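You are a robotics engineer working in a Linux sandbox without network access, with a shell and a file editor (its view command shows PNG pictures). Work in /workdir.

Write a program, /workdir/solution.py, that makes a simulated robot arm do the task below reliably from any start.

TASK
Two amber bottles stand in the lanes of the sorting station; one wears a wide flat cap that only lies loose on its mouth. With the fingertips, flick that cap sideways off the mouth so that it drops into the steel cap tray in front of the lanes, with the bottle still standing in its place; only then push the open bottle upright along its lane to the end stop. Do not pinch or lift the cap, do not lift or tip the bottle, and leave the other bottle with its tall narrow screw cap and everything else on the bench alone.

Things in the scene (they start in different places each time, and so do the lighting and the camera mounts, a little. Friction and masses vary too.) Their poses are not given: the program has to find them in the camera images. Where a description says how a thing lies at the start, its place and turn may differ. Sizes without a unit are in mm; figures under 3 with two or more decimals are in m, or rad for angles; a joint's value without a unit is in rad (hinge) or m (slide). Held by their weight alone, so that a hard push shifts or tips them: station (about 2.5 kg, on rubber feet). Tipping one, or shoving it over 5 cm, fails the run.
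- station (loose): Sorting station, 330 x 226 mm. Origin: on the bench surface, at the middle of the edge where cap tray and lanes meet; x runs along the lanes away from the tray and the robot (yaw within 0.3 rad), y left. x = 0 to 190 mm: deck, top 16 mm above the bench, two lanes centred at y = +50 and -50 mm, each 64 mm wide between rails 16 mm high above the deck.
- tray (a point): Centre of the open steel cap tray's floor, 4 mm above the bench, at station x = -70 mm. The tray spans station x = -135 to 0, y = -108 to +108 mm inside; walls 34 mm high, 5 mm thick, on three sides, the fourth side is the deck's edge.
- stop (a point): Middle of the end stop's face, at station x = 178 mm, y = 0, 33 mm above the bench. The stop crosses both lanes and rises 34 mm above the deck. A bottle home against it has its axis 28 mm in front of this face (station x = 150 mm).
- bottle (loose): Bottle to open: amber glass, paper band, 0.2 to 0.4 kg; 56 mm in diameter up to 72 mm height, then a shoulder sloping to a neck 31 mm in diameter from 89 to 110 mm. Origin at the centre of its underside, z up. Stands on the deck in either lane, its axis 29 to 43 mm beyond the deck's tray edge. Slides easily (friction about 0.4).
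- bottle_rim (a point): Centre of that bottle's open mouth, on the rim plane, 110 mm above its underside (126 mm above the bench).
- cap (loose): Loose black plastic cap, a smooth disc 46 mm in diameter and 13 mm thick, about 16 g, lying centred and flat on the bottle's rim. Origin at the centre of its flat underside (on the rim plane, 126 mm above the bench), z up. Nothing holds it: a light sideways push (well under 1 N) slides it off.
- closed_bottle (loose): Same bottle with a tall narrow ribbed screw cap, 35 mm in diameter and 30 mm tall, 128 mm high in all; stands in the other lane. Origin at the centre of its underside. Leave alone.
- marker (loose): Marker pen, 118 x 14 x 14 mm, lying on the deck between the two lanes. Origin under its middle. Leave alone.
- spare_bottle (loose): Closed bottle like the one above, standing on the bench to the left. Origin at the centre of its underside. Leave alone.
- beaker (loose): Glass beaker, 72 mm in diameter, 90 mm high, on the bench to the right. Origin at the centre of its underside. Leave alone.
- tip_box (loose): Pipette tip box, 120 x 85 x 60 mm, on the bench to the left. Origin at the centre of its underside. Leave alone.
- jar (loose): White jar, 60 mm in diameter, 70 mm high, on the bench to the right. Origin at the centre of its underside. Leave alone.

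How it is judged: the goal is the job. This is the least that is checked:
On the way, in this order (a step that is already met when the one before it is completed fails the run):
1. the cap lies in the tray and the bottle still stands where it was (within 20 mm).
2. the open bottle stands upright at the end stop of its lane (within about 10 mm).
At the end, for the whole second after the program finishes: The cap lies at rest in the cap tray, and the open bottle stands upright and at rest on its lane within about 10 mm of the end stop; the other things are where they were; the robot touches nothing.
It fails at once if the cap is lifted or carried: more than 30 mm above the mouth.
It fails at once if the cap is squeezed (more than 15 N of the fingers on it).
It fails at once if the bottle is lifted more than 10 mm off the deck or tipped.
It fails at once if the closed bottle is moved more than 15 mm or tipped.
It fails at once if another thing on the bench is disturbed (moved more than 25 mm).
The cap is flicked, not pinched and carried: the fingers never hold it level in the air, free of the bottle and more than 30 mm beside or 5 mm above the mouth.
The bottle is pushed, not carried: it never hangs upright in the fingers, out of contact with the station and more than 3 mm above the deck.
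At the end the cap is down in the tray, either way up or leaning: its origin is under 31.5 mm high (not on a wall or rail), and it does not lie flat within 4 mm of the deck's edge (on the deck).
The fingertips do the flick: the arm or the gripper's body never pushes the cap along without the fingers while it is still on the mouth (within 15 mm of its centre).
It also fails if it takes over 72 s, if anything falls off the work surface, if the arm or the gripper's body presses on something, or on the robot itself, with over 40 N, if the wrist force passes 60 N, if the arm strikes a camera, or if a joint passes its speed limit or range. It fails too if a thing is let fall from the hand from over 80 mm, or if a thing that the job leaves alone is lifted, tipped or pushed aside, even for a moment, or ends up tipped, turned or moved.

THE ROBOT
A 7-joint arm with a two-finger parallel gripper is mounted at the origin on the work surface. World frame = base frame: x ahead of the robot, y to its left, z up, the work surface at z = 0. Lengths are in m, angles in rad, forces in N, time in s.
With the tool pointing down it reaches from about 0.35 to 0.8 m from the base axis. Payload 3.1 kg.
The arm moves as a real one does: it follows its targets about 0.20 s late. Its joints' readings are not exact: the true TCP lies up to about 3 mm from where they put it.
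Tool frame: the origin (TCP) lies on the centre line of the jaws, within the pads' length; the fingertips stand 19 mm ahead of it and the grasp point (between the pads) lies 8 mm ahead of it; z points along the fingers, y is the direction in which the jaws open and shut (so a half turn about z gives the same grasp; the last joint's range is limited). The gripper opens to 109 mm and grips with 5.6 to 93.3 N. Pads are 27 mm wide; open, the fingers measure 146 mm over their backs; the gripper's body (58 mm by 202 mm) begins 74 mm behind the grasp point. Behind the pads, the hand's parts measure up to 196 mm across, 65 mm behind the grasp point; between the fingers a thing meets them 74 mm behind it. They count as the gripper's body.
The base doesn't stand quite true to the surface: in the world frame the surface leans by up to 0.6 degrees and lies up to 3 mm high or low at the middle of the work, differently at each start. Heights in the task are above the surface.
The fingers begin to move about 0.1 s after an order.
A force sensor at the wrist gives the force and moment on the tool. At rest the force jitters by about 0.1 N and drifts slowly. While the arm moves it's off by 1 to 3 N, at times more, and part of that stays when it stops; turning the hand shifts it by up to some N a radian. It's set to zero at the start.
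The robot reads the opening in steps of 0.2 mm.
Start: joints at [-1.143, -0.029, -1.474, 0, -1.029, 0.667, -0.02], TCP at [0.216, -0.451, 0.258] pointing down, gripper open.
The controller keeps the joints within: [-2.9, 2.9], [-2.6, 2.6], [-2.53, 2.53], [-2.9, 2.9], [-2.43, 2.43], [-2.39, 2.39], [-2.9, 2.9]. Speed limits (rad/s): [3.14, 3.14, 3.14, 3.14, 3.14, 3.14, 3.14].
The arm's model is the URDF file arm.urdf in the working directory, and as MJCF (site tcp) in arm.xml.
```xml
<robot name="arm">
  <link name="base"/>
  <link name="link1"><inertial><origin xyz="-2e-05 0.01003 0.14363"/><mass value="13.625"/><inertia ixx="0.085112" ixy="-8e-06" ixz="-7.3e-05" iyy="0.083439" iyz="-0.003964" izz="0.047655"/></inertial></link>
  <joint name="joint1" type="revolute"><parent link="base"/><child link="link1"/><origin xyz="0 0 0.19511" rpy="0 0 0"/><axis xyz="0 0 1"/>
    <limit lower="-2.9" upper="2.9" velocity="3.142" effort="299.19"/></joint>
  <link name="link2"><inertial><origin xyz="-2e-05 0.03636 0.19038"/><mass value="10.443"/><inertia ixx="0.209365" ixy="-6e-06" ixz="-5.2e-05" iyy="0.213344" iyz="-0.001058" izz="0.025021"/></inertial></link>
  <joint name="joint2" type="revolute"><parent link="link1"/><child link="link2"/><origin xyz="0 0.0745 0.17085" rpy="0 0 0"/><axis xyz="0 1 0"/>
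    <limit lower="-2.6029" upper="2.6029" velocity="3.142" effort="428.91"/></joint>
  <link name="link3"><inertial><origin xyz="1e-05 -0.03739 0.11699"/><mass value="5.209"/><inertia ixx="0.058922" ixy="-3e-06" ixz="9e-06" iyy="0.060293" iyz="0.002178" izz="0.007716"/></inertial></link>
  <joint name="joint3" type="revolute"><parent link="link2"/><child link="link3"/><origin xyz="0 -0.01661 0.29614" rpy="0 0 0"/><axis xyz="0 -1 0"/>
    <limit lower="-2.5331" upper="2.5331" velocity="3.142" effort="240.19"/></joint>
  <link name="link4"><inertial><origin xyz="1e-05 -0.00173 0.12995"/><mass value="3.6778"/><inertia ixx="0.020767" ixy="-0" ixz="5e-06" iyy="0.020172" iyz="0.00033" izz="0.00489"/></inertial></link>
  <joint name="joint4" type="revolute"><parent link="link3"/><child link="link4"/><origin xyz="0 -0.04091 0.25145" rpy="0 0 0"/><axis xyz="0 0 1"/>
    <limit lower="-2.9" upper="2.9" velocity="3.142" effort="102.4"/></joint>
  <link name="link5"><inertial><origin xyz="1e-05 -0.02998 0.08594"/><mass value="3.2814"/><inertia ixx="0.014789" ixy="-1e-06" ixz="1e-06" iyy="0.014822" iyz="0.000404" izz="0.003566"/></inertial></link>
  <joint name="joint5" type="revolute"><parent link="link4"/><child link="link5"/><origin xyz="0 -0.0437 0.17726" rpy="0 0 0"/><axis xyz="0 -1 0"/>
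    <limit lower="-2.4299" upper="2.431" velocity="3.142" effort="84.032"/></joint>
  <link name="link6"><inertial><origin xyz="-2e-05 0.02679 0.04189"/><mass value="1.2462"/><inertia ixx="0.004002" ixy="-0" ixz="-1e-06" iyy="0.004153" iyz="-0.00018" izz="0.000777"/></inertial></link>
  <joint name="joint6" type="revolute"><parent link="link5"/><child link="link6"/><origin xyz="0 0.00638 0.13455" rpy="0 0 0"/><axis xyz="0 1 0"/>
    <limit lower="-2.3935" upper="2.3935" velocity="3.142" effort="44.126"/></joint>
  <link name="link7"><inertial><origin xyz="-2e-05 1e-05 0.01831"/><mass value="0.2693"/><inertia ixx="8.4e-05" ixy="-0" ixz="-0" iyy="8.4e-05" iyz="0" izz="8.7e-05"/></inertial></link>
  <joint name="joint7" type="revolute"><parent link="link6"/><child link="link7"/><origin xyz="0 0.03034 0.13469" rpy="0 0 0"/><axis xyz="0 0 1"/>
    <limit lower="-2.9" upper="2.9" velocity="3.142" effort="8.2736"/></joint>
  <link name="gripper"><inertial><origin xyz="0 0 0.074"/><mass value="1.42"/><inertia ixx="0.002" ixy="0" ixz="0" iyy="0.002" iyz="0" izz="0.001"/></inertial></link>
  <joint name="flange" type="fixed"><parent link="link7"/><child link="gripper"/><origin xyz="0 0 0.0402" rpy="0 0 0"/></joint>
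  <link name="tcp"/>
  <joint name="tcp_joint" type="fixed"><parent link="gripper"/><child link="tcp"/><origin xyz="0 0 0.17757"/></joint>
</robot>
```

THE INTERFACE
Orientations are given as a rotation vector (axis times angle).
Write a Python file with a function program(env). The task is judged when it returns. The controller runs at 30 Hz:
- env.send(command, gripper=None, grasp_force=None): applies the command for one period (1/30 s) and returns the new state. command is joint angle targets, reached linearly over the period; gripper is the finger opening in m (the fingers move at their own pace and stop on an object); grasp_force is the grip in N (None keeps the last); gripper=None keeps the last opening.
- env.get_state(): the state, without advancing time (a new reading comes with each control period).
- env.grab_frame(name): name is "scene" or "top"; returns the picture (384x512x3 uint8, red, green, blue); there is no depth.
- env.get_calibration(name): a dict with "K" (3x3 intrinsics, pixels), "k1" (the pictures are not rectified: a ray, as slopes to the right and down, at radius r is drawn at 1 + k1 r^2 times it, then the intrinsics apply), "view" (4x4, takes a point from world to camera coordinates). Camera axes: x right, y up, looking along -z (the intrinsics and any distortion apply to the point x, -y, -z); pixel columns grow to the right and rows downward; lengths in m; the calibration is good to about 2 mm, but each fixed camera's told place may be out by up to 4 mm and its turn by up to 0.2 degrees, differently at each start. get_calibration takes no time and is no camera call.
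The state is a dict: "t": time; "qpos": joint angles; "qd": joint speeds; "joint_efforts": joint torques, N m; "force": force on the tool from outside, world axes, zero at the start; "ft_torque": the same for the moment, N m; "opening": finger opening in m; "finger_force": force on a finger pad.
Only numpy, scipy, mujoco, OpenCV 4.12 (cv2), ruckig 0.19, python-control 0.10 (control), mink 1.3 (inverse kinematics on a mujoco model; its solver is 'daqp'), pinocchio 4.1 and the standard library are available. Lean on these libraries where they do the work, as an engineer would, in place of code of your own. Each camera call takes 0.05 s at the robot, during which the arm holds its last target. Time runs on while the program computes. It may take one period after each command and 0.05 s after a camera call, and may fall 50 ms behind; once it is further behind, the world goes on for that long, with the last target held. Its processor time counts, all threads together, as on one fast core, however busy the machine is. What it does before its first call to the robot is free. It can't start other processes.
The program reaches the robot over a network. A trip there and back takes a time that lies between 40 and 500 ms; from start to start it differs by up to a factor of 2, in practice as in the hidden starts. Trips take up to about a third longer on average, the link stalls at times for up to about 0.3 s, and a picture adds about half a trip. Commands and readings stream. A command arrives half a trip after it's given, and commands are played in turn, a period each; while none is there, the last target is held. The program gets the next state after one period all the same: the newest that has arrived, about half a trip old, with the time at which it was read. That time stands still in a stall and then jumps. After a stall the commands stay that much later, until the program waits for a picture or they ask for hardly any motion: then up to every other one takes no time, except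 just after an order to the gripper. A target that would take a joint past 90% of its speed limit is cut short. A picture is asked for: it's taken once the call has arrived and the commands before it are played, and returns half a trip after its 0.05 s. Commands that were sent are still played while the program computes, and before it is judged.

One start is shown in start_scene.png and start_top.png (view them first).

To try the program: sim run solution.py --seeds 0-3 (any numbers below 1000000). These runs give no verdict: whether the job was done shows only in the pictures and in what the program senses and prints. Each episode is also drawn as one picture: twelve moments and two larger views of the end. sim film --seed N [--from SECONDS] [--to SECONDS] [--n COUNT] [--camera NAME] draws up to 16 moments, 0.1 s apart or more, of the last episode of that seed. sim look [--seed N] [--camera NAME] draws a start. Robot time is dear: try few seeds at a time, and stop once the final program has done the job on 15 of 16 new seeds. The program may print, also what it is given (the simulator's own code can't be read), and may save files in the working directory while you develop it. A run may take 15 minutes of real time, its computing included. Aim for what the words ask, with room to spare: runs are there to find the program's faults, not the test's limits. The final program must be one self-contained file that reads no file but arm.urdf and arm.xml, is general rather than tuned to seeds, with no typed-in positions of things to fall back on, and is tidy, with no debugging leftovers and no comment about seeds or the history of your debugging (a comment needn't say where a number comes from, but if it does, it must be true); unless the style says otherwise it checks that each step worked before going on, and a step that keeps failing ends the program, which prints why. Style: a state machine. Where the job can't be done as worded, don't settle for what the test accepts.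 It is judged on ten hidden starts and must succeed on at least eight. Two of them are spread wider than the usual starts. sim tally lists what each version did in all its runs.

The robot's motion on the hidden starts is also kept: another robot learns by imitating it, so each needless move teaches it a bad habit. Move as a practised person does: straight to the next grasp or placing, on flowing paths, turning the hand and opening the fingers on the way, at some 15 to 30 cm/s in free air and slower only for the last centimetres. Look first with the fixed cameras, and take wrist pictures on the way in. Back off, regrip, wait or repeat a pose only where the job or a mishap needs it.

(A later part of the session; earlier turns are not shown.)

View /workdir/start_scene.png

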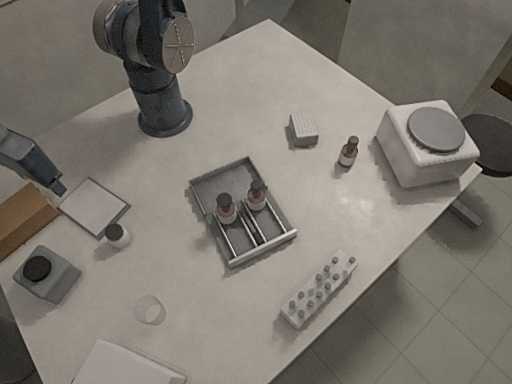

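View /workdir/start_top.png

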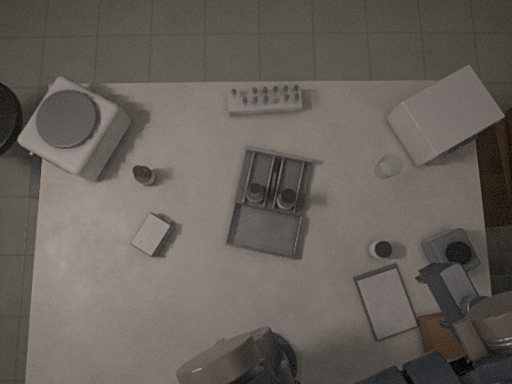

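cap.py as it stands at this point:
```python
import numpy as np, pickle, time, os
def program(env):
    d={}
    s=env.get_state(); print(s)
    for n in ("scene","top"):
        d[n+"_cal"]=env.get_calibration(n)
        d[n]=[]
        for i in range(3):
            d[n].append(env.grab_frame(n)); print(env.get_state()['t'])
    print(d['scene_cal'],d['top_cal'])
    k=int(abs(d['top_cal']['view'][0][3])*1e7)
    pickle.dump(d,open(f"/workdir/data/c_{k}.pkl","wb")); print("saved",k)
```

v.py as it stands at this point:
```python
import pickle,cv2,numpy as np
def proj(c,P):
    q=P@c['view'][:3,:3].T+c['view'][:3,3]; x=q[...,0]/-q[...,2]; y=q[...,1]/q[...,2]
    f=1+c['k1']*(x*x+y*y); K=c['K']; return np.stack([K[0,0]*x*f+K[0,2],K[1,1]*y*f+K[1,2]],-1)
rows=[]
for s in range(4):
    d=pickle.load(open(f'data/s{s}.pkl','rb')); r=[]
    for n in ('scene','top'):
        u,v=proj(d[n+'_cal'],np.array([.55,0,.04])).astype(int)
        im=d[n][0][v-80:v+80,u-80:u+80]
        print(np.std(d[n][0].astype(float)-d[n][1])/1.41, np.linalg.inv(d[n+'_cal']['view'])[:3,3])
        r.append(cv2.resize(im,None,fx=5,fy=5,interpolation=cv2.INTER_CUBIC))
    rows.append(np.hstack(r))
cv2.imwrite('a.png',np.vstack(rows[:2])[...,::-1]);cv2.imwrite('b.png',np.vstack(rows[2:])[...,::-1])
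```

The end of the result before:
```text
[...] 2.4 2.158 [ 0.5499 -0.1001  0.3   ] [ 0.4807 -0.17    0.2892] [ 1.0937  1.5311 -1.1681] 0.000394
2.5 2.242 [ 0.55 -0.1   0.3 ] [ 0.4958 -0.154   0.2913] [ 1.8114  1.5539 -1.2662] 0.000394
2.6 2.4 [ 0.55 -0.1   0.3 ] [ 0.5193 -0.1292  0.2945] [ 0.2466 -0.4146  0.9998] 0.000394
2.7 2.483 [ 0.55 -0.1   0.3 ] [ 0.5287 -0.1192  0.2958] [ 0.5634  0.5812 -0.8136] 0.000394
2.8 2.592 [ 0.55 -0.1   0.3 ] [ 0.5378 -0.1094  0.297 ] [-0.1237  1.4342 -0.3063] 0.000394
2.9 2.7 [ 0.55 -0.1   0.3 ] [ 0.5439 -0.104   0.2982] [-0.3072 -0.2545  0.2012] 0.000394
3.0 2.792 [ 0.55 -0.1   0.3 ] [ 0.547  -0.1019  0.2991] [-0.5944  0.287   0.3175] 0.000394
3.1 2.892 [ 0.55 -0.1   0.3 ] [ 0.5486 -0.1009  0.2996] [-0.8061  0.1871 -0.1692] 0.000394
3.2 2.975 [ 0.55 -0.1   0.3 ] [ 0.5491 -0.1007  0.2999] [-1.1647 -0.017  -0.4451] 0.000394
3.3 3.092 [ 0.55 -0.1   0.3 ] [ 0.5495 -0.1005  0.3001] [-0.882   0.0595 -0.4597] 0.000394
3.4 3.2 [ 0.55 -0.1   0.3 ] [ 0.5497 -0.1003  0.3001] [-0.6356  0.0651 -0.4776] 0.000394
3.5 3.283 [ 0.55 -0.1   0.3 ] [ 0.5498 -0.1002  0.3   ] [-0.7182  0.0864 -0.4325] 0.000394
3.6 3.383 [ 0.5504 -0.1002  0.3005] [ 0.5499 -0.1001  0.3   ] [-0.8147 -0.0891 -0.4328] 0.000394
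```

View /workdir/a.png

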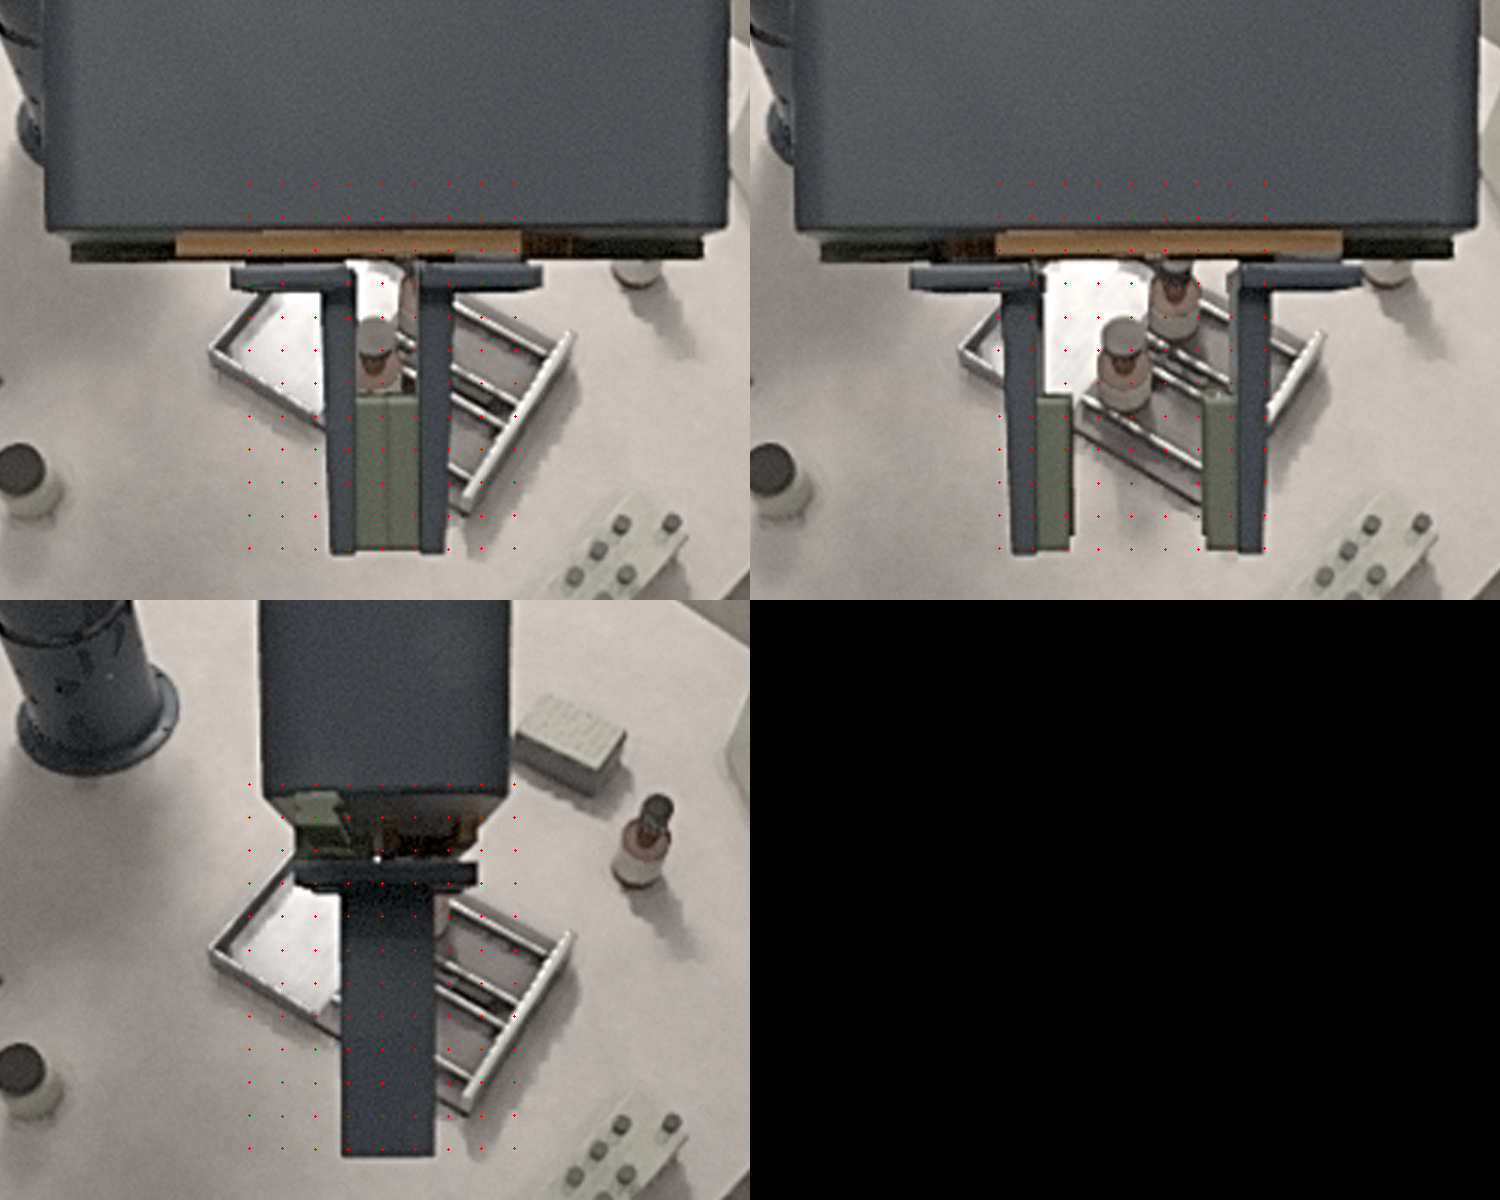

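```bash
cd /workdir; cat > cap.py <<'E'
import numpy as np, pickle, glob
def program(env):
    d={}
    for n in ("scene","top"):
        d[n+"_cal"]=env.get_calibration(n); d[n]=[env.grab_frame(n)]
    k=int(abs(d['top_cal']['view'][0][3])*1e7)
    pickle.dump(d,open(f"/workdir/data/c_{k}.pkl","wb")); print("saved",k)
E
sim run cap.py --seeds 4-19 | awk '/^seed/{s=$2; sub(":","",s)} /saved/{print "mv data/c_"$2".pkl data/s"s".pkl"}' | sh; ls data
cat > p0.py <<'E'
import pickle,cv2,numpy as np,time
from scipy.optimize import minimize
from scipy.ndimage import map_coordinates
def proj(c,P):
    q=P@c['view'][:3,:3].T+c['view'][:3,3]; x=q[...,0]/-q[...,2]; y=q[...,1]/q[...,2]
    f=1+c['k1']*(x*x+y*y); K=c['K']; return np.stack([K[0,0]*x*f+K[0,2],K[1,1]*y*f+K[1,2]],-1)
def w(pose,P):
    c,s=np.cos(pose[2]),np.sin(pose[2]); return P@np.array([[c,s,0],[-s,c,0],[0,0,1]])+[pose[0],pose[1],0]
def rect(im,c,pose,xs,ys,z):
    X,Y=np.meshgrid(xs,ys,indexing='ij'); u=proj(c,w(pose,np.stack([X,Y,X*0+z],-1))).astype(np.float32)
    return cv2.remap(im,u[...,0],u[...,1],cv2.INTER_CUBIC,borderMode=cv2.BORDER_REPLICATE)
if __name__=="__main__":
  o=[]
  for s in range(20):
    d=pickle.load(open(f'data/s{s}.pkl','rb'))
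    for n in('scene','top'):
        o.append(rect(d[n][0],d[n+'_cal'],(0,0,0),np.arange(.85,.25,-.0025)[:240],np.arange(.3,-.3,-.0025)[:240],.032))
  cv2.imwrite('a.png',np.vstack([np.hstack(o[i:i+8]) for i in range(0,40,8)])[...,::-1])
E
python3 p0.py
```

View /workdir/a.png

```text
s0.pkl
s1.pkl
s10.pkl
s11.pkl
s12.pkl
s13.pkl
s14.pkl
s15.pkl
s16.pkl
s17.pkl
s18.pkl
s19.pkl
s2.pkl
s3.pkl
s4.pkl
s5.pkl
s6.pkl
s7.pkl
s8.pkl
s9.pkl
t1.pkl
```

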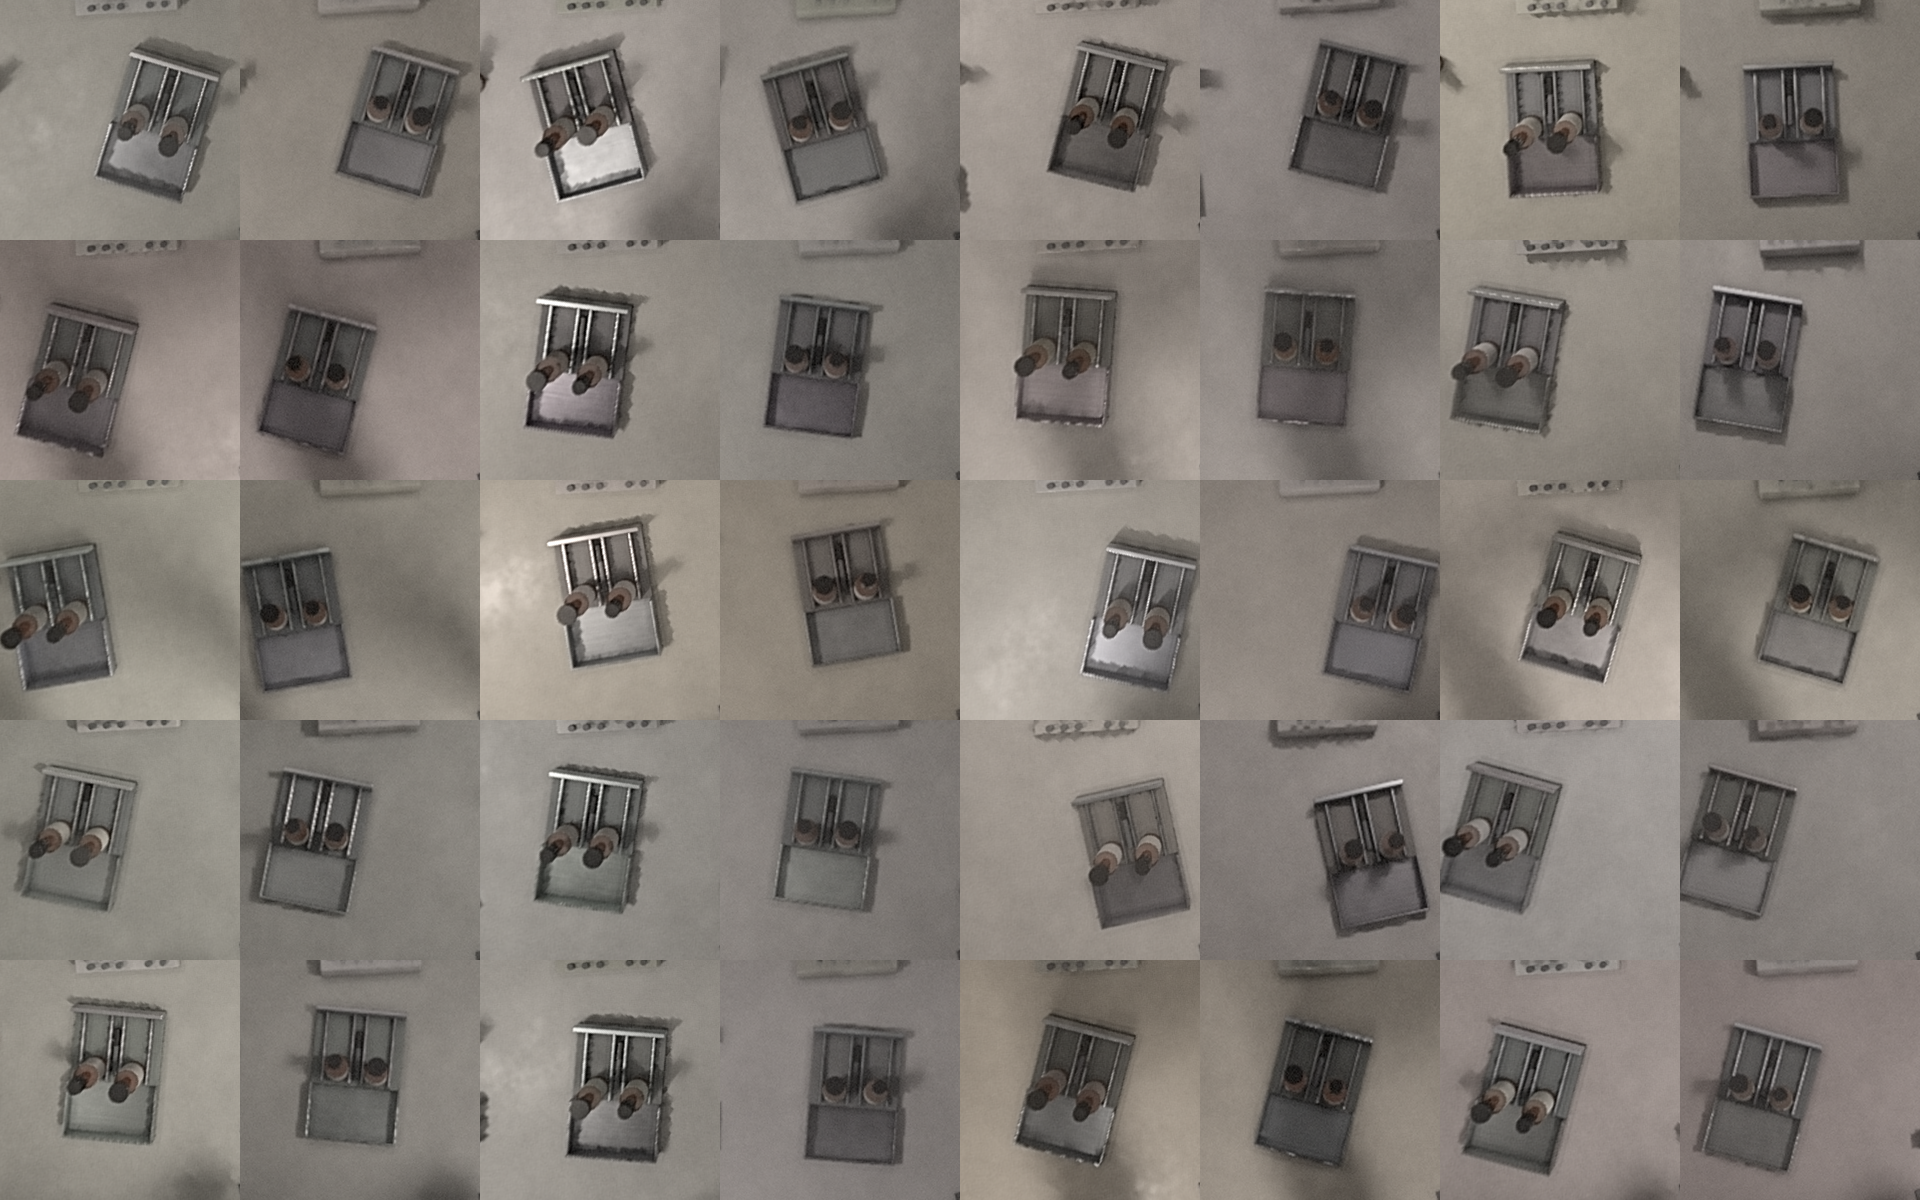

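```bash
cd /workdir; cat > perc.py <<'E'
import cv2
import numpy as np
from scipy.ndimage import map_coordinates
from scipy.optimize import minimize

DECK_Z = 0.016
RAIL_Z = 0.032
RAIL_Y = (-0.084, -0.016, 0.016, 0.084)
LANE_Y = 0.050
STOP_X, STOP_BACK_X, STOP_Z = 0.178, 0.190, 0.050
TRAY_X, TRAY_Y, TRAY_Z, WALL_Z = -0.135, 0.108, 0.004, 0.034
HALF_WIDTH, TRAY_OUTER_X = 0.113, -0.140
BOTTLE_R = 0.028
RIM_Z = 0.126
CAP_R, CAP_H = 0.023, 0.013
SCREW_R, SCREW_TOP_Z = 0.0175, 0.144


def to_world(pose, points):
    """Station coordinates to world coordinates; pose is (x, y, yaw)."""
    c, s = np.cos(pose[2]), np.sin(pose[2])
    return np.asarray(points) @ np.array([[c, s, 0], [-s, c, 0], [0, 0, 1]]) + [pose[0], pose[1], 0]


def grid(xs, ys, z):
    x, y = np.meshgrid(xs, ys, indexing="ij")
    return np.stack([x, y, np.full_like(x, z)], -1)


class View:
    """One picture with its calibration, sampled at points in the world."""

    def __init__(self, picture, calibration):
        self.K, self.k1, self.view = (np.asarray(calibration[k]) for k in ("K", "k1", "view"))
        self.eye = np.linalg.inv(self.view)[:3, 3]
        self.rgb = np.log(cv2.GaussianBlur(picture.astype(np.float32), (0, 0), 0.6) + 10)
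        self.grey = self.rgb.mean(2)

    def pixels(self, points):
        p = points @ self.view[:3, :3].T + self.view[:3, 3]
        x, y = -p[..., 0] / p[..., 2], p[..., 1] / p[..., 2]
        scale = 1 + self.k1 * (x * x + y * y)
        return self.K[0, 0] * x * scale + self.K[0, 2], self.K[1, 1] * y * scale + self.K[1, 2]

    def sample(self, points, image=None):
        u, v = self.pixels(points)
        return map_coordinates(self.grey if image is None else image, [v, u], order=1, mode="nearest")


def search_station(views):
    """Rough station pose: the best match of rails, stop and tray wall over the work area."""
    step, half = 0.003, 170
    centre = np.array([0.55, 0.0])
    axis = np.arange(-half, half + 1) * step
    flat = [v.sample(grid(axis + centre[0], axis + centre[1], RAIL_Z)) for v in views]
    best = (-np.inf, None)
    for yaw in np.arange(-0.51, 0.52, 0.03):
        turn = cv2.getRotationMatrix2D((half, half), -np.degrees(yaw), 1)
        ridge = across = along = 0
        for image in flat:
            g = cv2.warpAffine(image, turn, image.shape, borderMode=cv2.BORDER_REPLICATE)
            ridge += np.clip(g - np.maximum(np.roll(g, 2, 1), np.roll(g, -2, 1)), -0.05, 0.15)
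            across += np.minimum(np.abs(np.roll(g, 1, 0) - np.roll(g, -1, 0)), 0.2)
            along += np.minimum(np.abs(np.roll(g, 1, 1) - np.roll(g, -1, 1)), 0.2)

        def at(image, x, y):
            return np.roll(image, (-round(x / step), -round(y / step)), (0, 1))

        ridge, across, along = cv2.blur(ridge, (1, 35)), cv2.blur(across, (71, 3)), cv2.blur(along, (3, 41))
        score = (sum(at(ridge, 0.12, y) for y in RAIL_Y)
                 + at(across, STOP_X, 0) + at(across, TRAY_X, 0)
                 + 0.5 * (at(along, -0.07, HALF_WIDTH) + at(along, -0.07, -HALF_WIDTH)))
        x, y = np.meshgrid(axis, axis, indexing="ij", sparse=True)
        wx, wy = x * np.cos(yaw) - y * np.sin(yaw), x * np.sin(yaw) + y * np.cos(yaw)
        score[(np.abs(wx) > 0.2) | (np.abs(wy) > 0.35)] = 0
        i = np.unravel_index(score.argmax(), score.shape)
        if score[i] > best[0]:
            best = (score[i], np.array([centre[0] + wx[i], centre[1] + wy[i], yaw]))
    return best[1], best[0]
E
cat > tp.py <<'E'
import pickle,time
from perc import *
from p0 import rect
np.set_printoptions(precision=4,suppress=True,linewidth=200)
o=[];prof=[]
def rails(v,pose):
    P=grid(np.linspace(.075,.16,18),np.array(RAIL_Y),RAIL_Z)
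    def f(d):
        p=pose+np.array([-np.sin(pose[2])*d[0],np.cos(pose[2])*d[0],d[1]*10])
        return -(2*v.sample(to_world(p,P))-v.sample(to_world(p,P+[0,.005,0]))-v.sample(to_world(p,P-[0,.005,0]))).mean()
    r=minimize(f,[0,0],method='Nelder-Mead',options=dict(initial_simplex=[[0,0],[.002,0],[0,.002]],xatol=1e-5)); d=r.x
    return pose+np.array([-np.sin(pose[2])*d[0],np.cos(pose[2])*d[0],d[1]*10])
for s in range(20):
    d=pickle.load(open(f'data/s{s}.pkl','rb')); t=time.process_time()
    V=[View(d[n][0],d[n+'_cal']) for n in('scene','top')]
    pose,sc=search_station(V); print(s,pose,sc,time.process_time()-t)
    if s<8:
      for v,n in zip(V,('scene','top')):
        im=rect(d[n][0],d[n+'_cal'],rails(v,pose),np.arange(.22,-.18,-.001)[:400],np.arange(.14,-.14,-.001)[:280],.032)
        o.append(cv2.convertScaleAbs(im,alpha=1.5))
cv2.imwrite('a.png',np.vstack([np.hstack(o[i:i+6]) for i in range(0,12,6)]+[np.hstack(o[12:]+o[:2])])[...,::-1])
E
python3 tp.py
```

View /workdir/a.png

```text
0 [ 0.5252 -0.0896 -0.27  ] 1.6115779 0.17291079399999998
1 [0.5099 0.0325 0.27  ] 1.3234422 0.16182752700000003
2 [ 0.5292 -0.0598 -0.24  ] 2.1128209 0.164535353
3 [0.4982 0.0255 0.03  ] 1.4381183 0.15642695299999998
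4 [ 0.4701  0.1153 -0.24  ] 1.6096387 0.146376222
5 [ 0.5032  0.0631 -0.12  ] 1.898948 0.15110978900000016
6 [ 0.5314  0.0402 -0.06  ] 1.453738 0.1562144139999999
7 [ 0.5235  0.139  -0.18  ] 1.4907984 0.1495069739999999
8 [0.4749 0.1555 0.15  ] 1.6721306 0.1649920349999996
9 [ 0.532  -0.0185  0.18  ] 1.675076 0.16614576000000003
10 [ 0.4783 -0.1425 -0.18  ] 1.2785115 0.17095379700000013
11 [ 0.5005 -0.0381 -0.3   ] 1.6074855 0.17334812499999996
12 [ 0.5216  0.1119 -0.18  ] 1.8473597 0.1717946549999998
13 [ 0.5193  0.038  -0.15  ] 1.637572 0.18463170900000003
14 [ 0.4864 -0.1332  0.21  ] 1.3734753 0.18740342599999993
15 [ 0.5273  0.1703 -0.3   ] 1.5900362 0.18435605300000013
16 [ 0.5337  0.0195 -0.09  ] 1.1577178 0.1849249610000001
17 [ 0.4867 -0.0334 -0.09  ] 1.4331416 0.16463812000000022
18 [ 0.4939  0.023  -0.24  ] 1.9818316 0.16290044800000025
19 [ 0.4695  0.1    -0.24  ] 1.7807747 0.17167903200000012
```

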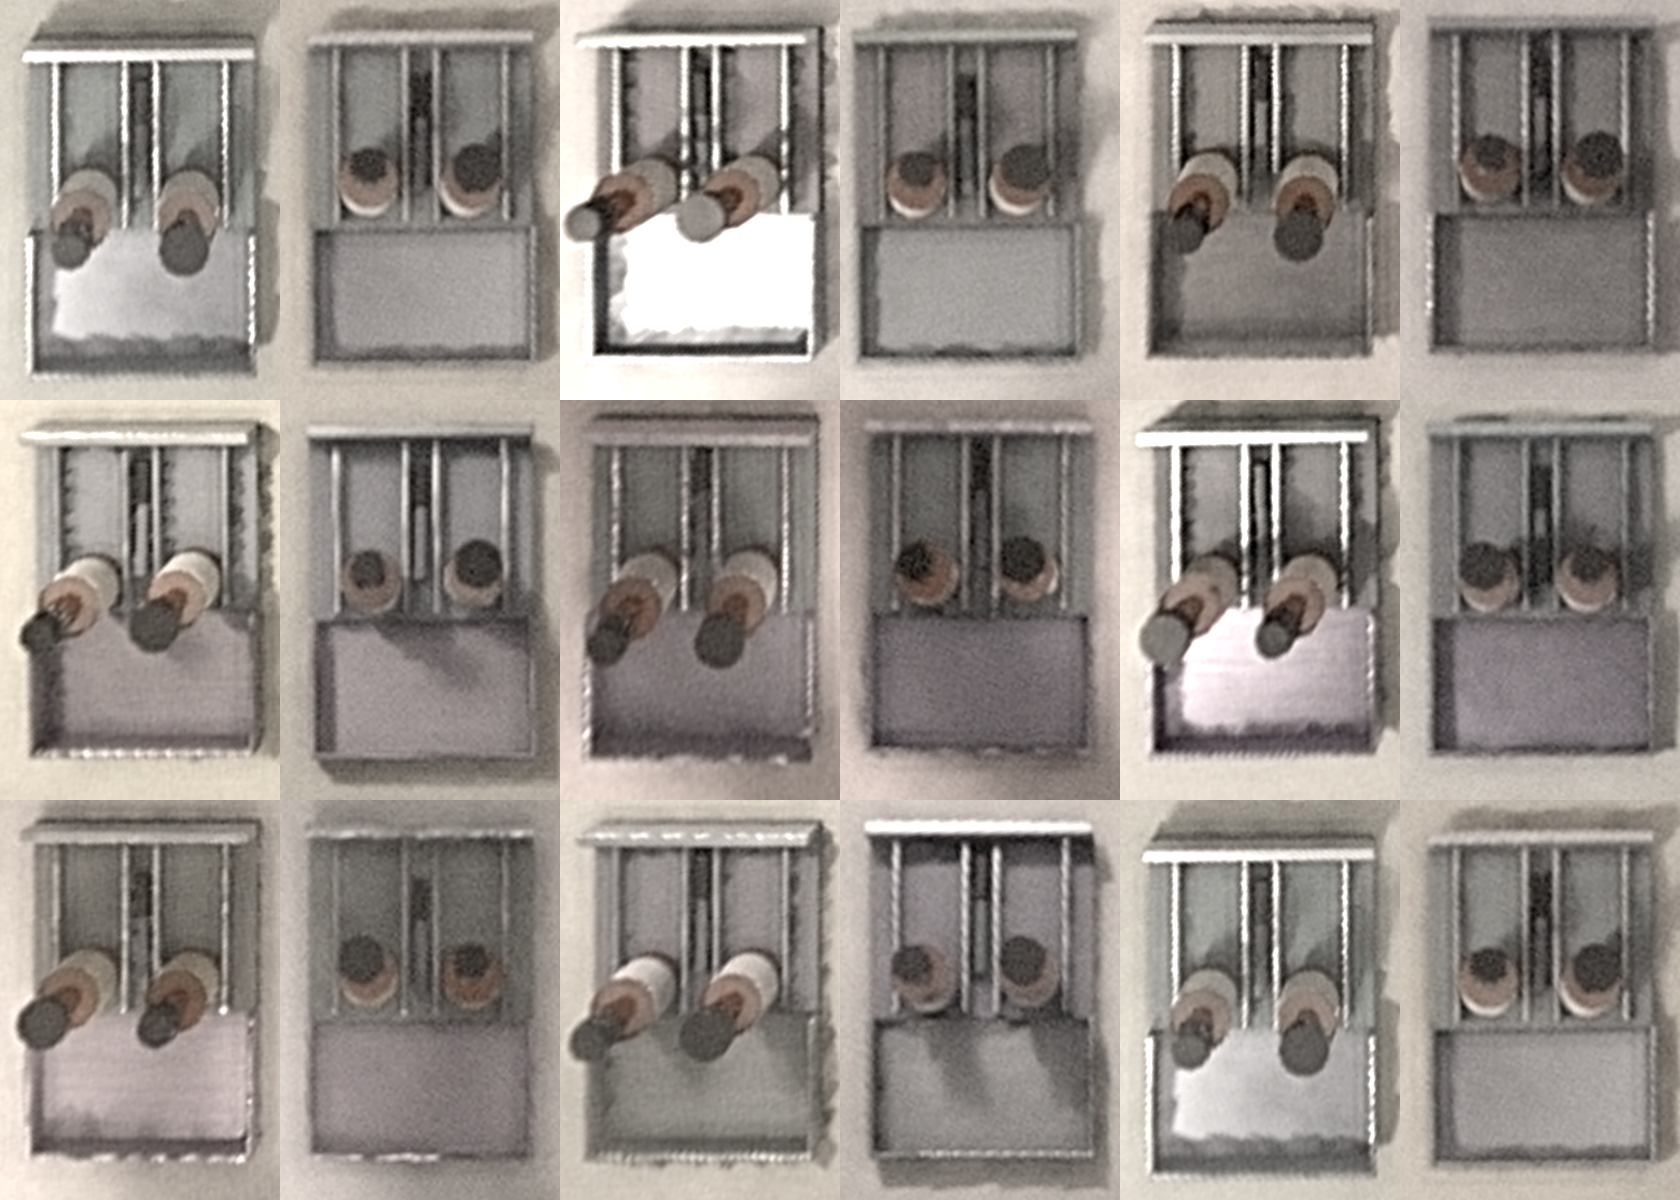

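```bash
cd /workdir; python3 - <<'E'
s=open('perc.py').read()
s=s.replace('''        self.grey = self.rgb.mean(2)
''','''        self.grey = self.rgb.mean(2)
        self.amber = self.rgb[..., 0] - 0.5 * (self.rgb[..., 1] + self.rgb[..., 2])
''')
s+='''

def refine_station(view, pose):
    """The station's pose as one camera sees it, and the contrast of its rails there."""
    rails = grid(np.linspace(0.075, 0.16, 24), np.array(RAIL_Y), RAIL_Z)
    side = np.array([0, 0.005, 0])

    def shifted(dx, dy, turn):
        pivot = to_world(pose, [0.12 + dx, dy, 0])
        yaw = pose[2] + turn
        return np.array([pivot[0] - 0.12 * np.cos(yaw), pivot[1] - 0.12 * np.sin(yaw), yaw])

    def rail_contrast(p):
        on, left, right = view.sample(to_world(p, [rails, rails + side, rails - side]))
        return np.minimum(on - 0.5 * (left + right), 0.4).mean()

    eye_x = (view.eye[0] - pose[0]) * np.cos(pose[2]) + (view.eye[1] - pose[1]) * np.sin(pose[2])
    edges = [(STOP_X, STOP_Z), (STOP_BACK_X, STOP_Z), (0, DECK_Z), (TRAY_X, WALL_Z), (TRAY_OUTER_X, WALL_Z)]
    if eye_x < STOP_X:
        edges.append((STOP_X, DECK_Z))
    if eye_x > TRAY_X:
        edges.append((TRAY_X, TRAY_Z))
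    lines = np.array([[(x, y, z) for y in np.linspace(-0.1, 0.1, 48)] for x, z in edges])
    ahead = np.array([0.002, 0, 0])

    def edge_contrast(p):
        beyond, before = view.sample(to_world(p, [lines + ahead, lines - ahead]))
        steps = np.clip(beyond - before, -0.3, 0.3).reshape(len(edges), 4, -1).mean(2)
        # The stop's top is brighter than what lies before it; the other edges can go either way.
        return (2 * steps[0] + np.abs(steps[1:]).sum(0)).mean()

    dy = max(np.arange(-0.012, 0.0121, 0.001), key=lambda d: rail_contrast(shifted(0, d, 0)))
    turn = max(np.arange(-0.05, 0.051, 0.01), key=lambda a: rail_contrast(shifted(0, dy, a)))
    dx = max(np.arange(-0.02, 0.0201, 0.001), key=lambda d: edge_contrast(shifted(d, dy, turn)))
    start = np.array([dx, dy, turn])
    fit = minimize(lambda d: -3 * rail_contrast(shifted(*d)) - edge_contrast(shifted(*d)), start,
                   method="Nelder-Mead",
                   options=dict(initial_simplex=start + np.diag([0.001, 0.001, 0.005, 0])[:, :3], xatol=2e-4, fatol=1e-3))
    return shifted(*fit.x), rail_contrast(shifted(*fit.x))


def ring_step(view, image, centres, radius, z):
    """Outside minus inside brightness round level circles: one row of samples per centre."""
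    angles = np.linspace(0, 2 * np.pi, 32, endpoint=False)
    out = np.stack([np.cos(angles), np.sin(angles), 0 * angles], -1)
    middle = centres[..., None, :] * [1, 1, 0] + [0, 0, z]
    return view.sample(middle + (radius + 0.0022) * out, image) - view.sample(middle + (radius - 0.0022) * out, image)


def cap_evidence(view, centres, radius, z):
    """How well a black cap of this size tops an amber bottle standing at each centre."""
    outline = ring_step(view, view.grey, centres, radius, z)
    outline = np.minimum(np.maximum(outline, -0.5 * outline), 0.25).mean(-1)
    colour = np.clip(ring_step(view, view.amber, centres, radius, z), -0.1, 0.1).mean(-1)
    shoulder = np.clip(-ring_step(view, view.amber, centres, BOTTLE_R, SHOULDER_Z), -0.1, 0.1).mean(-1)
    return outline + colour + shoulder
'''
s=s.replace("RIM_Z = 0.126","SHOULDER_Z, RIM_Z = 0.088, 0.126")
open('perc.py','w').write(s)
E
cat > tp.py <<'E'
import pickle,time
from perc import *
np.set_printoptions(precision=1,suppress=True,linewidth=200)
o=[]
for s in range(20):
    d=pickle.load(open(f'data/s{s}.pkl','rb')); t=time.process_time()
    V=[View(d[n][0],d[n+'_cal']) for n in('scene','top')]
    pose,sc=search_station(V); F=[refine_station(v,pose) for v in V]
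    out=[]
    for v,(p,c),n in zip(V,F,('scene','top')):
        r=[]
        u,w=v.pixels(to_world(p,[.02,0,.05])); u=int(u)-64;w=int(w)-64
        im=cv2.convertScaleAbs(cv2.resize(d[n][0][w:w+128,u:u+128],None,fx=3,fy=3,interpolation=cv2.INTER_CUBIC),alpha=1.4)
        def dot(P,col):
            for a,b in zip(*v.pixels(to_world(p,P))): cv2.circle(im,(int((a-u)*3+1.5),int((b-w)*3+1.5)),0,col,-1)
        for y in(.05,-.05):
            G=grid(np.arange(.02,.053,.001),np.arange(-.008,.0081,.001)+y,0.).reshape(-1,3); e=[]
            for R,z in((CAP_R,.139),(SCREW_R,.144)):
                E=cap_evidence(v,to_world(p,G),R,z); e.append((E.max(),G[E.argmax()],R,z))
            b=max(e,key=lambda a:a[0]); r.append(f"{(e[0][0]-e[1][0])*1000:5.0f} ({b[0]*1000:3.0f}) {b[1][:2]*1000}")
            a=np.linspace(0,6.28,24); dot(b[1]+np.c_[b[2]*np.cos(a),b[2]*np.sin(a),0*a+b[3]],(0,255,0))
        for x,z in((.178,.05),(0,.016),(-.135,.034)): dot(grid(np.array([x]),np.linspace(-.113,.113,12),z)[0],(255,0,0))
        out.append(' '.join(r)); o.append(im)
    print(s,(F[0][0]-F[1][0])*1000,f"{F[0][1]:.2f} {F[1][1]:.2f}",' | '.join(out),f"{time.process_time()-t:.2f}")
cv2.imwrite('a.png',np.vstack([np.hstack(o[i:i+5]) for i in range(0,20,5)])[...,::-1])
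cv2.imwrite('b.png',np.vstack([np.hstack(o[i:i+5]) for i in range(20,40,5)])[...,::-1])
E
python3 tp.py
```

View /workdir/b.png

```text
0 [-7.9  0.6 -6.6] 0.40 0.29    -8 (195) [42. 49.]    85 (241) [ 40. -51.] |   -95 (255) [40. 51.]    84 (248) [ 37. -49.] 0.25
1 [ 5.7 -8.8  8.5] 0.39 0.24   -48 (290) [37. 49.]    74 (251) [ 39. -51.] |  -115 (253) [38. 47.]    63 (230) [ 40. -53.] 0.25
2 [-5.7  0.3  7.1] 0.40 0.36    -8 (232) [39. 50.]    66 (262) [ 36. -49.] |   -71 (233) [37. 47.]    62 (253) [ 36. -52.] 0.25
3 [ 2.8  1.9 -8.9] 0.29 0.33   -25 (236) [33. 44.]    77 (232) [ 39. -55.] |   -87 (245) [31. 48.]    68 (252) [ 38. -53.] 0.24
4 [-0.6  2.7  3.7] 0.32 0.27   -20 (237) [42. 47.]    75 (239) [ 43. -50.] |  -129 (288) [39. 50.]    48 (253) [ 42. -50.] 0.25
5 [ 2.7 -2.2  5.5] 0.40 0.26    64 (243) [31. 50.]   -41 (259) [ 31. -48.] |    54 (234) [34. 49.]   -66 (207) [ 33. -50.] 0.26
6 [ 4.1  1.1 12.6] 0.30 0.15    60 (246) [43. 47.]   -28 (234) [ 42. -55.] |    69 (234) [43. 50.]   -84 (238) [ 42. -52.] 0.26
7 [-0.1  2.2  3.1] 0.24 0.32   -29 (202) [35. 48.]    63 (185) [ 37. -52.] |   -97 (249) [32. 49.]    82 (253) [ 37. -52.] 0.26
8 [ 6.6 -2.2  0.5] 0.27 0.28    45 (286) [45. 44.]   -47 (244) [ 36. -52.] |    73 (277) [40. 50.]   -93 (268) [ 36. -50.] 0.26
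9 [-4.1  1.8  7.8] 0.40 0.26    65 (253) [38. 52.]   -33 (250) [ 32. -51.] |    44 (216) [41. 49.]  -131 (263) [ 35. -51.] 0.26
10 [4.6 2.2 6.8] 0.39 0.22   -37 (223) [42. 46.]    88 (245) [ 40. -49.] |   -73 (220) [40. 46.]    81 (235) [ 39. -49.] 0.26
11 [ 2.7 -3.9  8.5] 0.38 0.18    43 (286) [38. 51.]   -45 (272) [ 45. -50.] |    51 (268) [34. 51.]  -113 (253) [ 41. -48.] 0.27
12 [ 4.9 -5.5  8.4] 0.35 0.40   -43 (244) [39. 46.]    57 (216) [ 39. -50.] |   -99 (262) [36. 48.]    64 (268) [ 42. -49.] 0.27
13 [ -1.5  -0.2 -11.8] 0.40 0.26   -10 (232) [36. 47.]    73 (268) [ 43. -53.] |   -95 (218) [35. 53.]    56 (203) [ 42. -49.] 0.26
14 [4.1 1.  1.3] 0.08 0.35    81 (223) [38. 49.]   -10 (178) [ 37. -50.] |    62 (229) [40. 52.]   -91 (245) [ 36. -47.] 0.25
15 [ 6.4 -3.9 -0.1] 0.21 0.29    43 (251) [41. 45.]   -45 (224) [ 39. -51.] |    88 (205) [39. 47.]   -32 (174) [ 38. -46.] 0.25
16 [ 5.2  7.2 -8.9] 0.37 0.29   -22 (265) [38. 49.]    61 (267) [ 36. -48.] |  -100 (257) [38. 52.]    66 (228) [ 33. -44.] 0.25
17 [  9.1  -3.1 -12.5] 0.40 0.22    72 (230) [31. 46.]   -54 (269) [ 43. -57.] |    52 (202) [36. 47.]  -108 (228) [ 39. -53.] 0.24
18 [ 6.2 -1.6  3.6] 0.32 0.27    76 (243) [43. 47.]   -21 (231) [ 41. -54.] |    45 (263) [44. 49.]  -116 (282) [ 40. -52.] 0.25
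19 [-3.5 -1.7 -7.5] 0.36 0.38    73 (251) [38. 50.]   -31 (246) [ 36. -49.] |    72 (218) [36. 50.]   -75 (217) [ 36. -47.] 0.27
```

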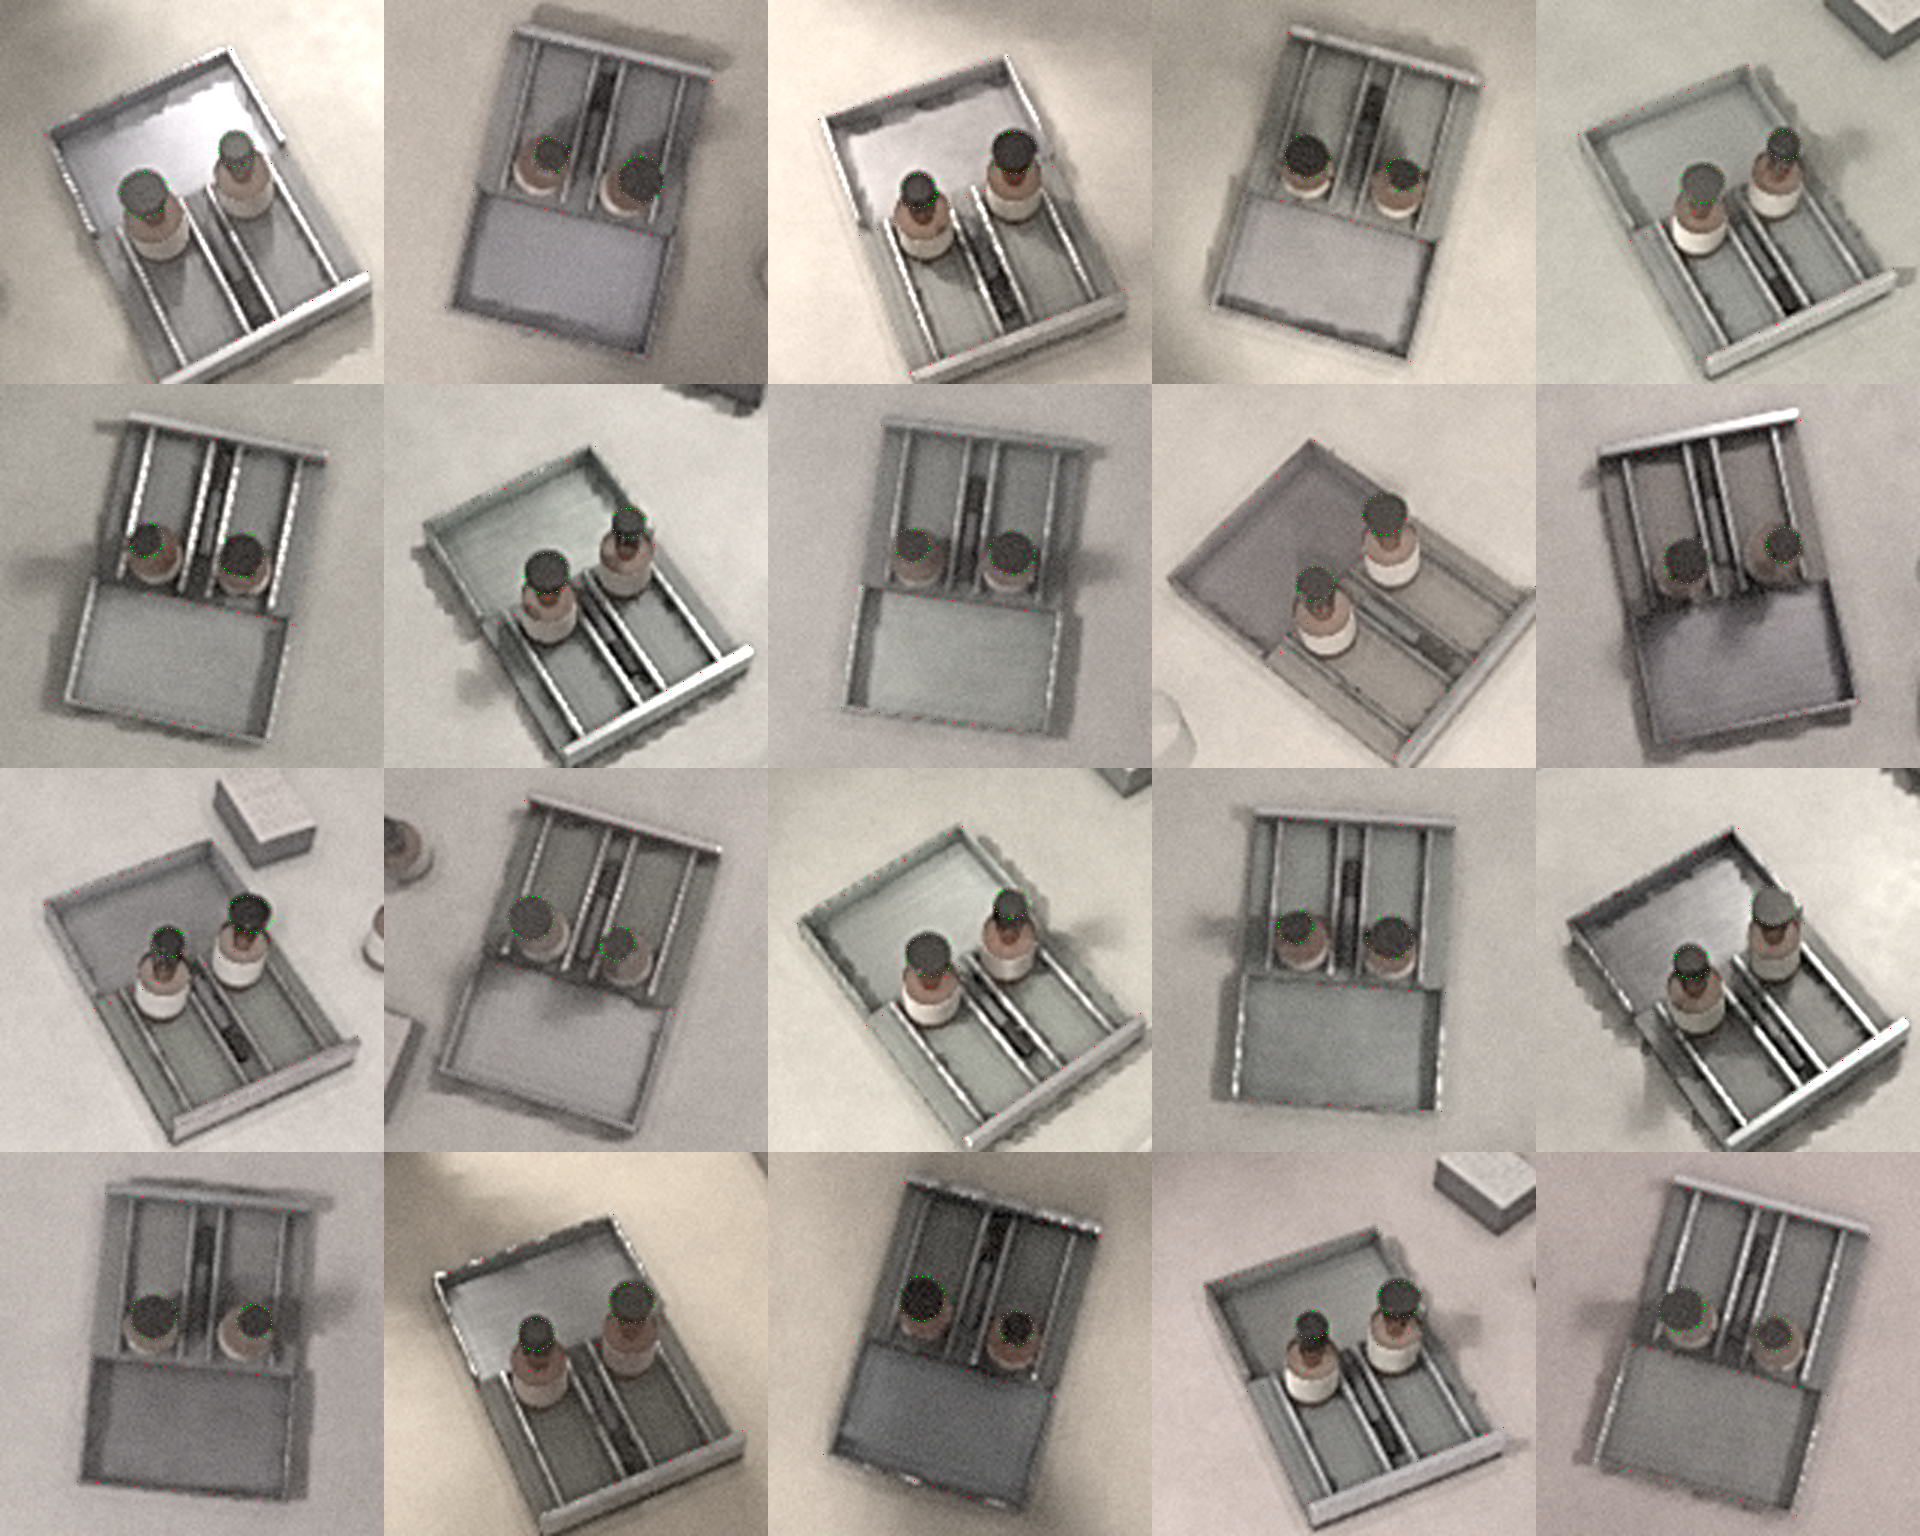

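```bash
cd /workdir; cat > fl.py <<'E'
import mujoco,numpy as np
rng=np.random.default_rng(0)
def run(v,bx,h,dy,mu,damp,hollow):
    neck='<geom type="cylinder" size=".0155 .019" pos="0 0 .091"/>' if not hollow else ''.join(f'<geom type="box" size=".002 .004 .019" pos="{.0135*np.cos(a)} {.0135*np.sin(a)} .091" euler="0 0 {a}"/>' for a in np.arange(12)*np.pi/6)
    x=f'''<mujoco><compiler angle="radian"/><option timestep=".002" cone="elliptic" integrator="implicitfast"/><default><geom friction="{mu} .005 .0001" solref=".006 {damp}"/></default><worldbody>
<geom type="plane" size="1 1 1" pos="0 0 .004"/><geom type="box" size=".095 .113 .008" pos=".095 0 .008"/>
<geom type="box" size=".0025 .113 .017" pos="-.1375 0 .017"/><geom type="box" size=".07 .0025 .017" pos="-.07 .1105 .017"/><geom type="box" size=".07 .0025 .017" pos="-.07 -.1105 .017"/>
<body pos="{bx} .05 .016"><geom type="cylinder" size=".028 .036" pos="0 0 .036"/><geom type="ellipsoid" size=".028 .028 .02" pos="0 0 .072"/>{neck}</body>
<body pos="{bx} .05 .1325"><freejoint/><geom type="cylinder" size=".023 .0065" mass=".016"/></body>
<body pos="{bx+.045} {.05+dy} {.126+h+.04}"><joint type="slide" axis="1 0 0" armature="1000"/><geom type="box" size=".017 .0135 .04" friction=".8"/></body></worldbody></mujoco>'''
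    m=mujoco.MjModel.from_xml_string(x); d=mujoco.MjData(m)
    for i in range(int((2+.06/v)/.002)):
        s=-d.qpos[7]; d.qvel[6]=-v*np.sqrt(np.clip((.12-s)/.06,0,1)) if i>50 else 0
        mujoco.mj_step(m,d)
    return d.qpos[:3].copy()
for v in(.05,.1,.15,.2,.25,.3,.35,.4,.5,.6,.7):
    R=np.array([run(v,rng.uniform(.029,.043),rng.uniform(.002,.011),rng.uniform(-.006,.006),rng.uniform(.25,.6),rng.uniform(.4,1),i%2) for i in range(60)])*1000
    ok=(R[:,0]<-8)&(R[:,0]>-135)&(abs(R[:,1])<108)
    print(v,ok.mean(),np.percentile(R[:,0],[0,10,50,90,100]).round(),'edge',(R[:,2]>20).mean())
E
python3 fl.py; python3 -c "
import mink,inspect;print(inspect.signature(mink.solve_ik),inspect.signature(mink.FrameTask),inspect.signature(mink.PostureTask),inspect.signature(mink.ConfigurationLimit))"
```

```text
0.05 0.9666666666666667 [-93. -73. -48. -13.  -4.] edge 0.2833333333333333
0.1 1.0 [-109.  -84.  -54.  -42.   -9.] edge 0.05
0.15 1.0 [-111.  -90.  -60.  -44.  -21.] edge 0.016666666666666666
0.2 1.0 [-112.  -86.  -61.  -36.  -15.] edge 0.05
0.25 1.0 [-112.  -86.  -61.  -40.  -20.] edge 0.1
0.3 1.0 [-124. -100.  -70.  -34.  -24.] edge 0.15
0.35 1.0 [-112. -110.  -87.  -50.  -27.] edge 0.05
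0.4 1.0 [-118. -111.  -91.  -44.  -31.] edge 0.11666666666666667
0.5 0.9833333333333333 [-247. -111. -102.  -78.  -55.] edge 0.05
0.6 0.8166666666666667 [-1104.  -246.  -108.   -89.   -67.] edge 0.11666666666666667
0.7 0.9166666666666666 [-301. -128. -109.  -75.  -26.] edge 0.16666666666666666
(configuration: mink.configuration.Configuration, tasks: Sequence[mink.tasks.task.BaseTask], dt: float, solver: str, damping: float = 1e-12, safety_break: bool = False, limits: Optional[Sequence[mink.limits.limit.Limit]] = None, constraints: Optional[Sequence[mink.tasks.task.Task]] = None, **kwargs) -> numpy.ndarray (frame_name: 'str | int', frame_type: 'str', position_cost: 'npt.ArrayLike', orientation_cost: 'npt.ArrayLike', gain: 'float' = 1.0, lm_damping: 'float' = 0.0) (model: 'mujoco.MjModel', cost: 'npt.ArrayLike', gain: 'float' = 1.0, lm_damping: 'float' = 0.0) (model: mujoco._structs.MjModel, gain: float = 0.95, min_distance_from_limits: float = 0.0)
```

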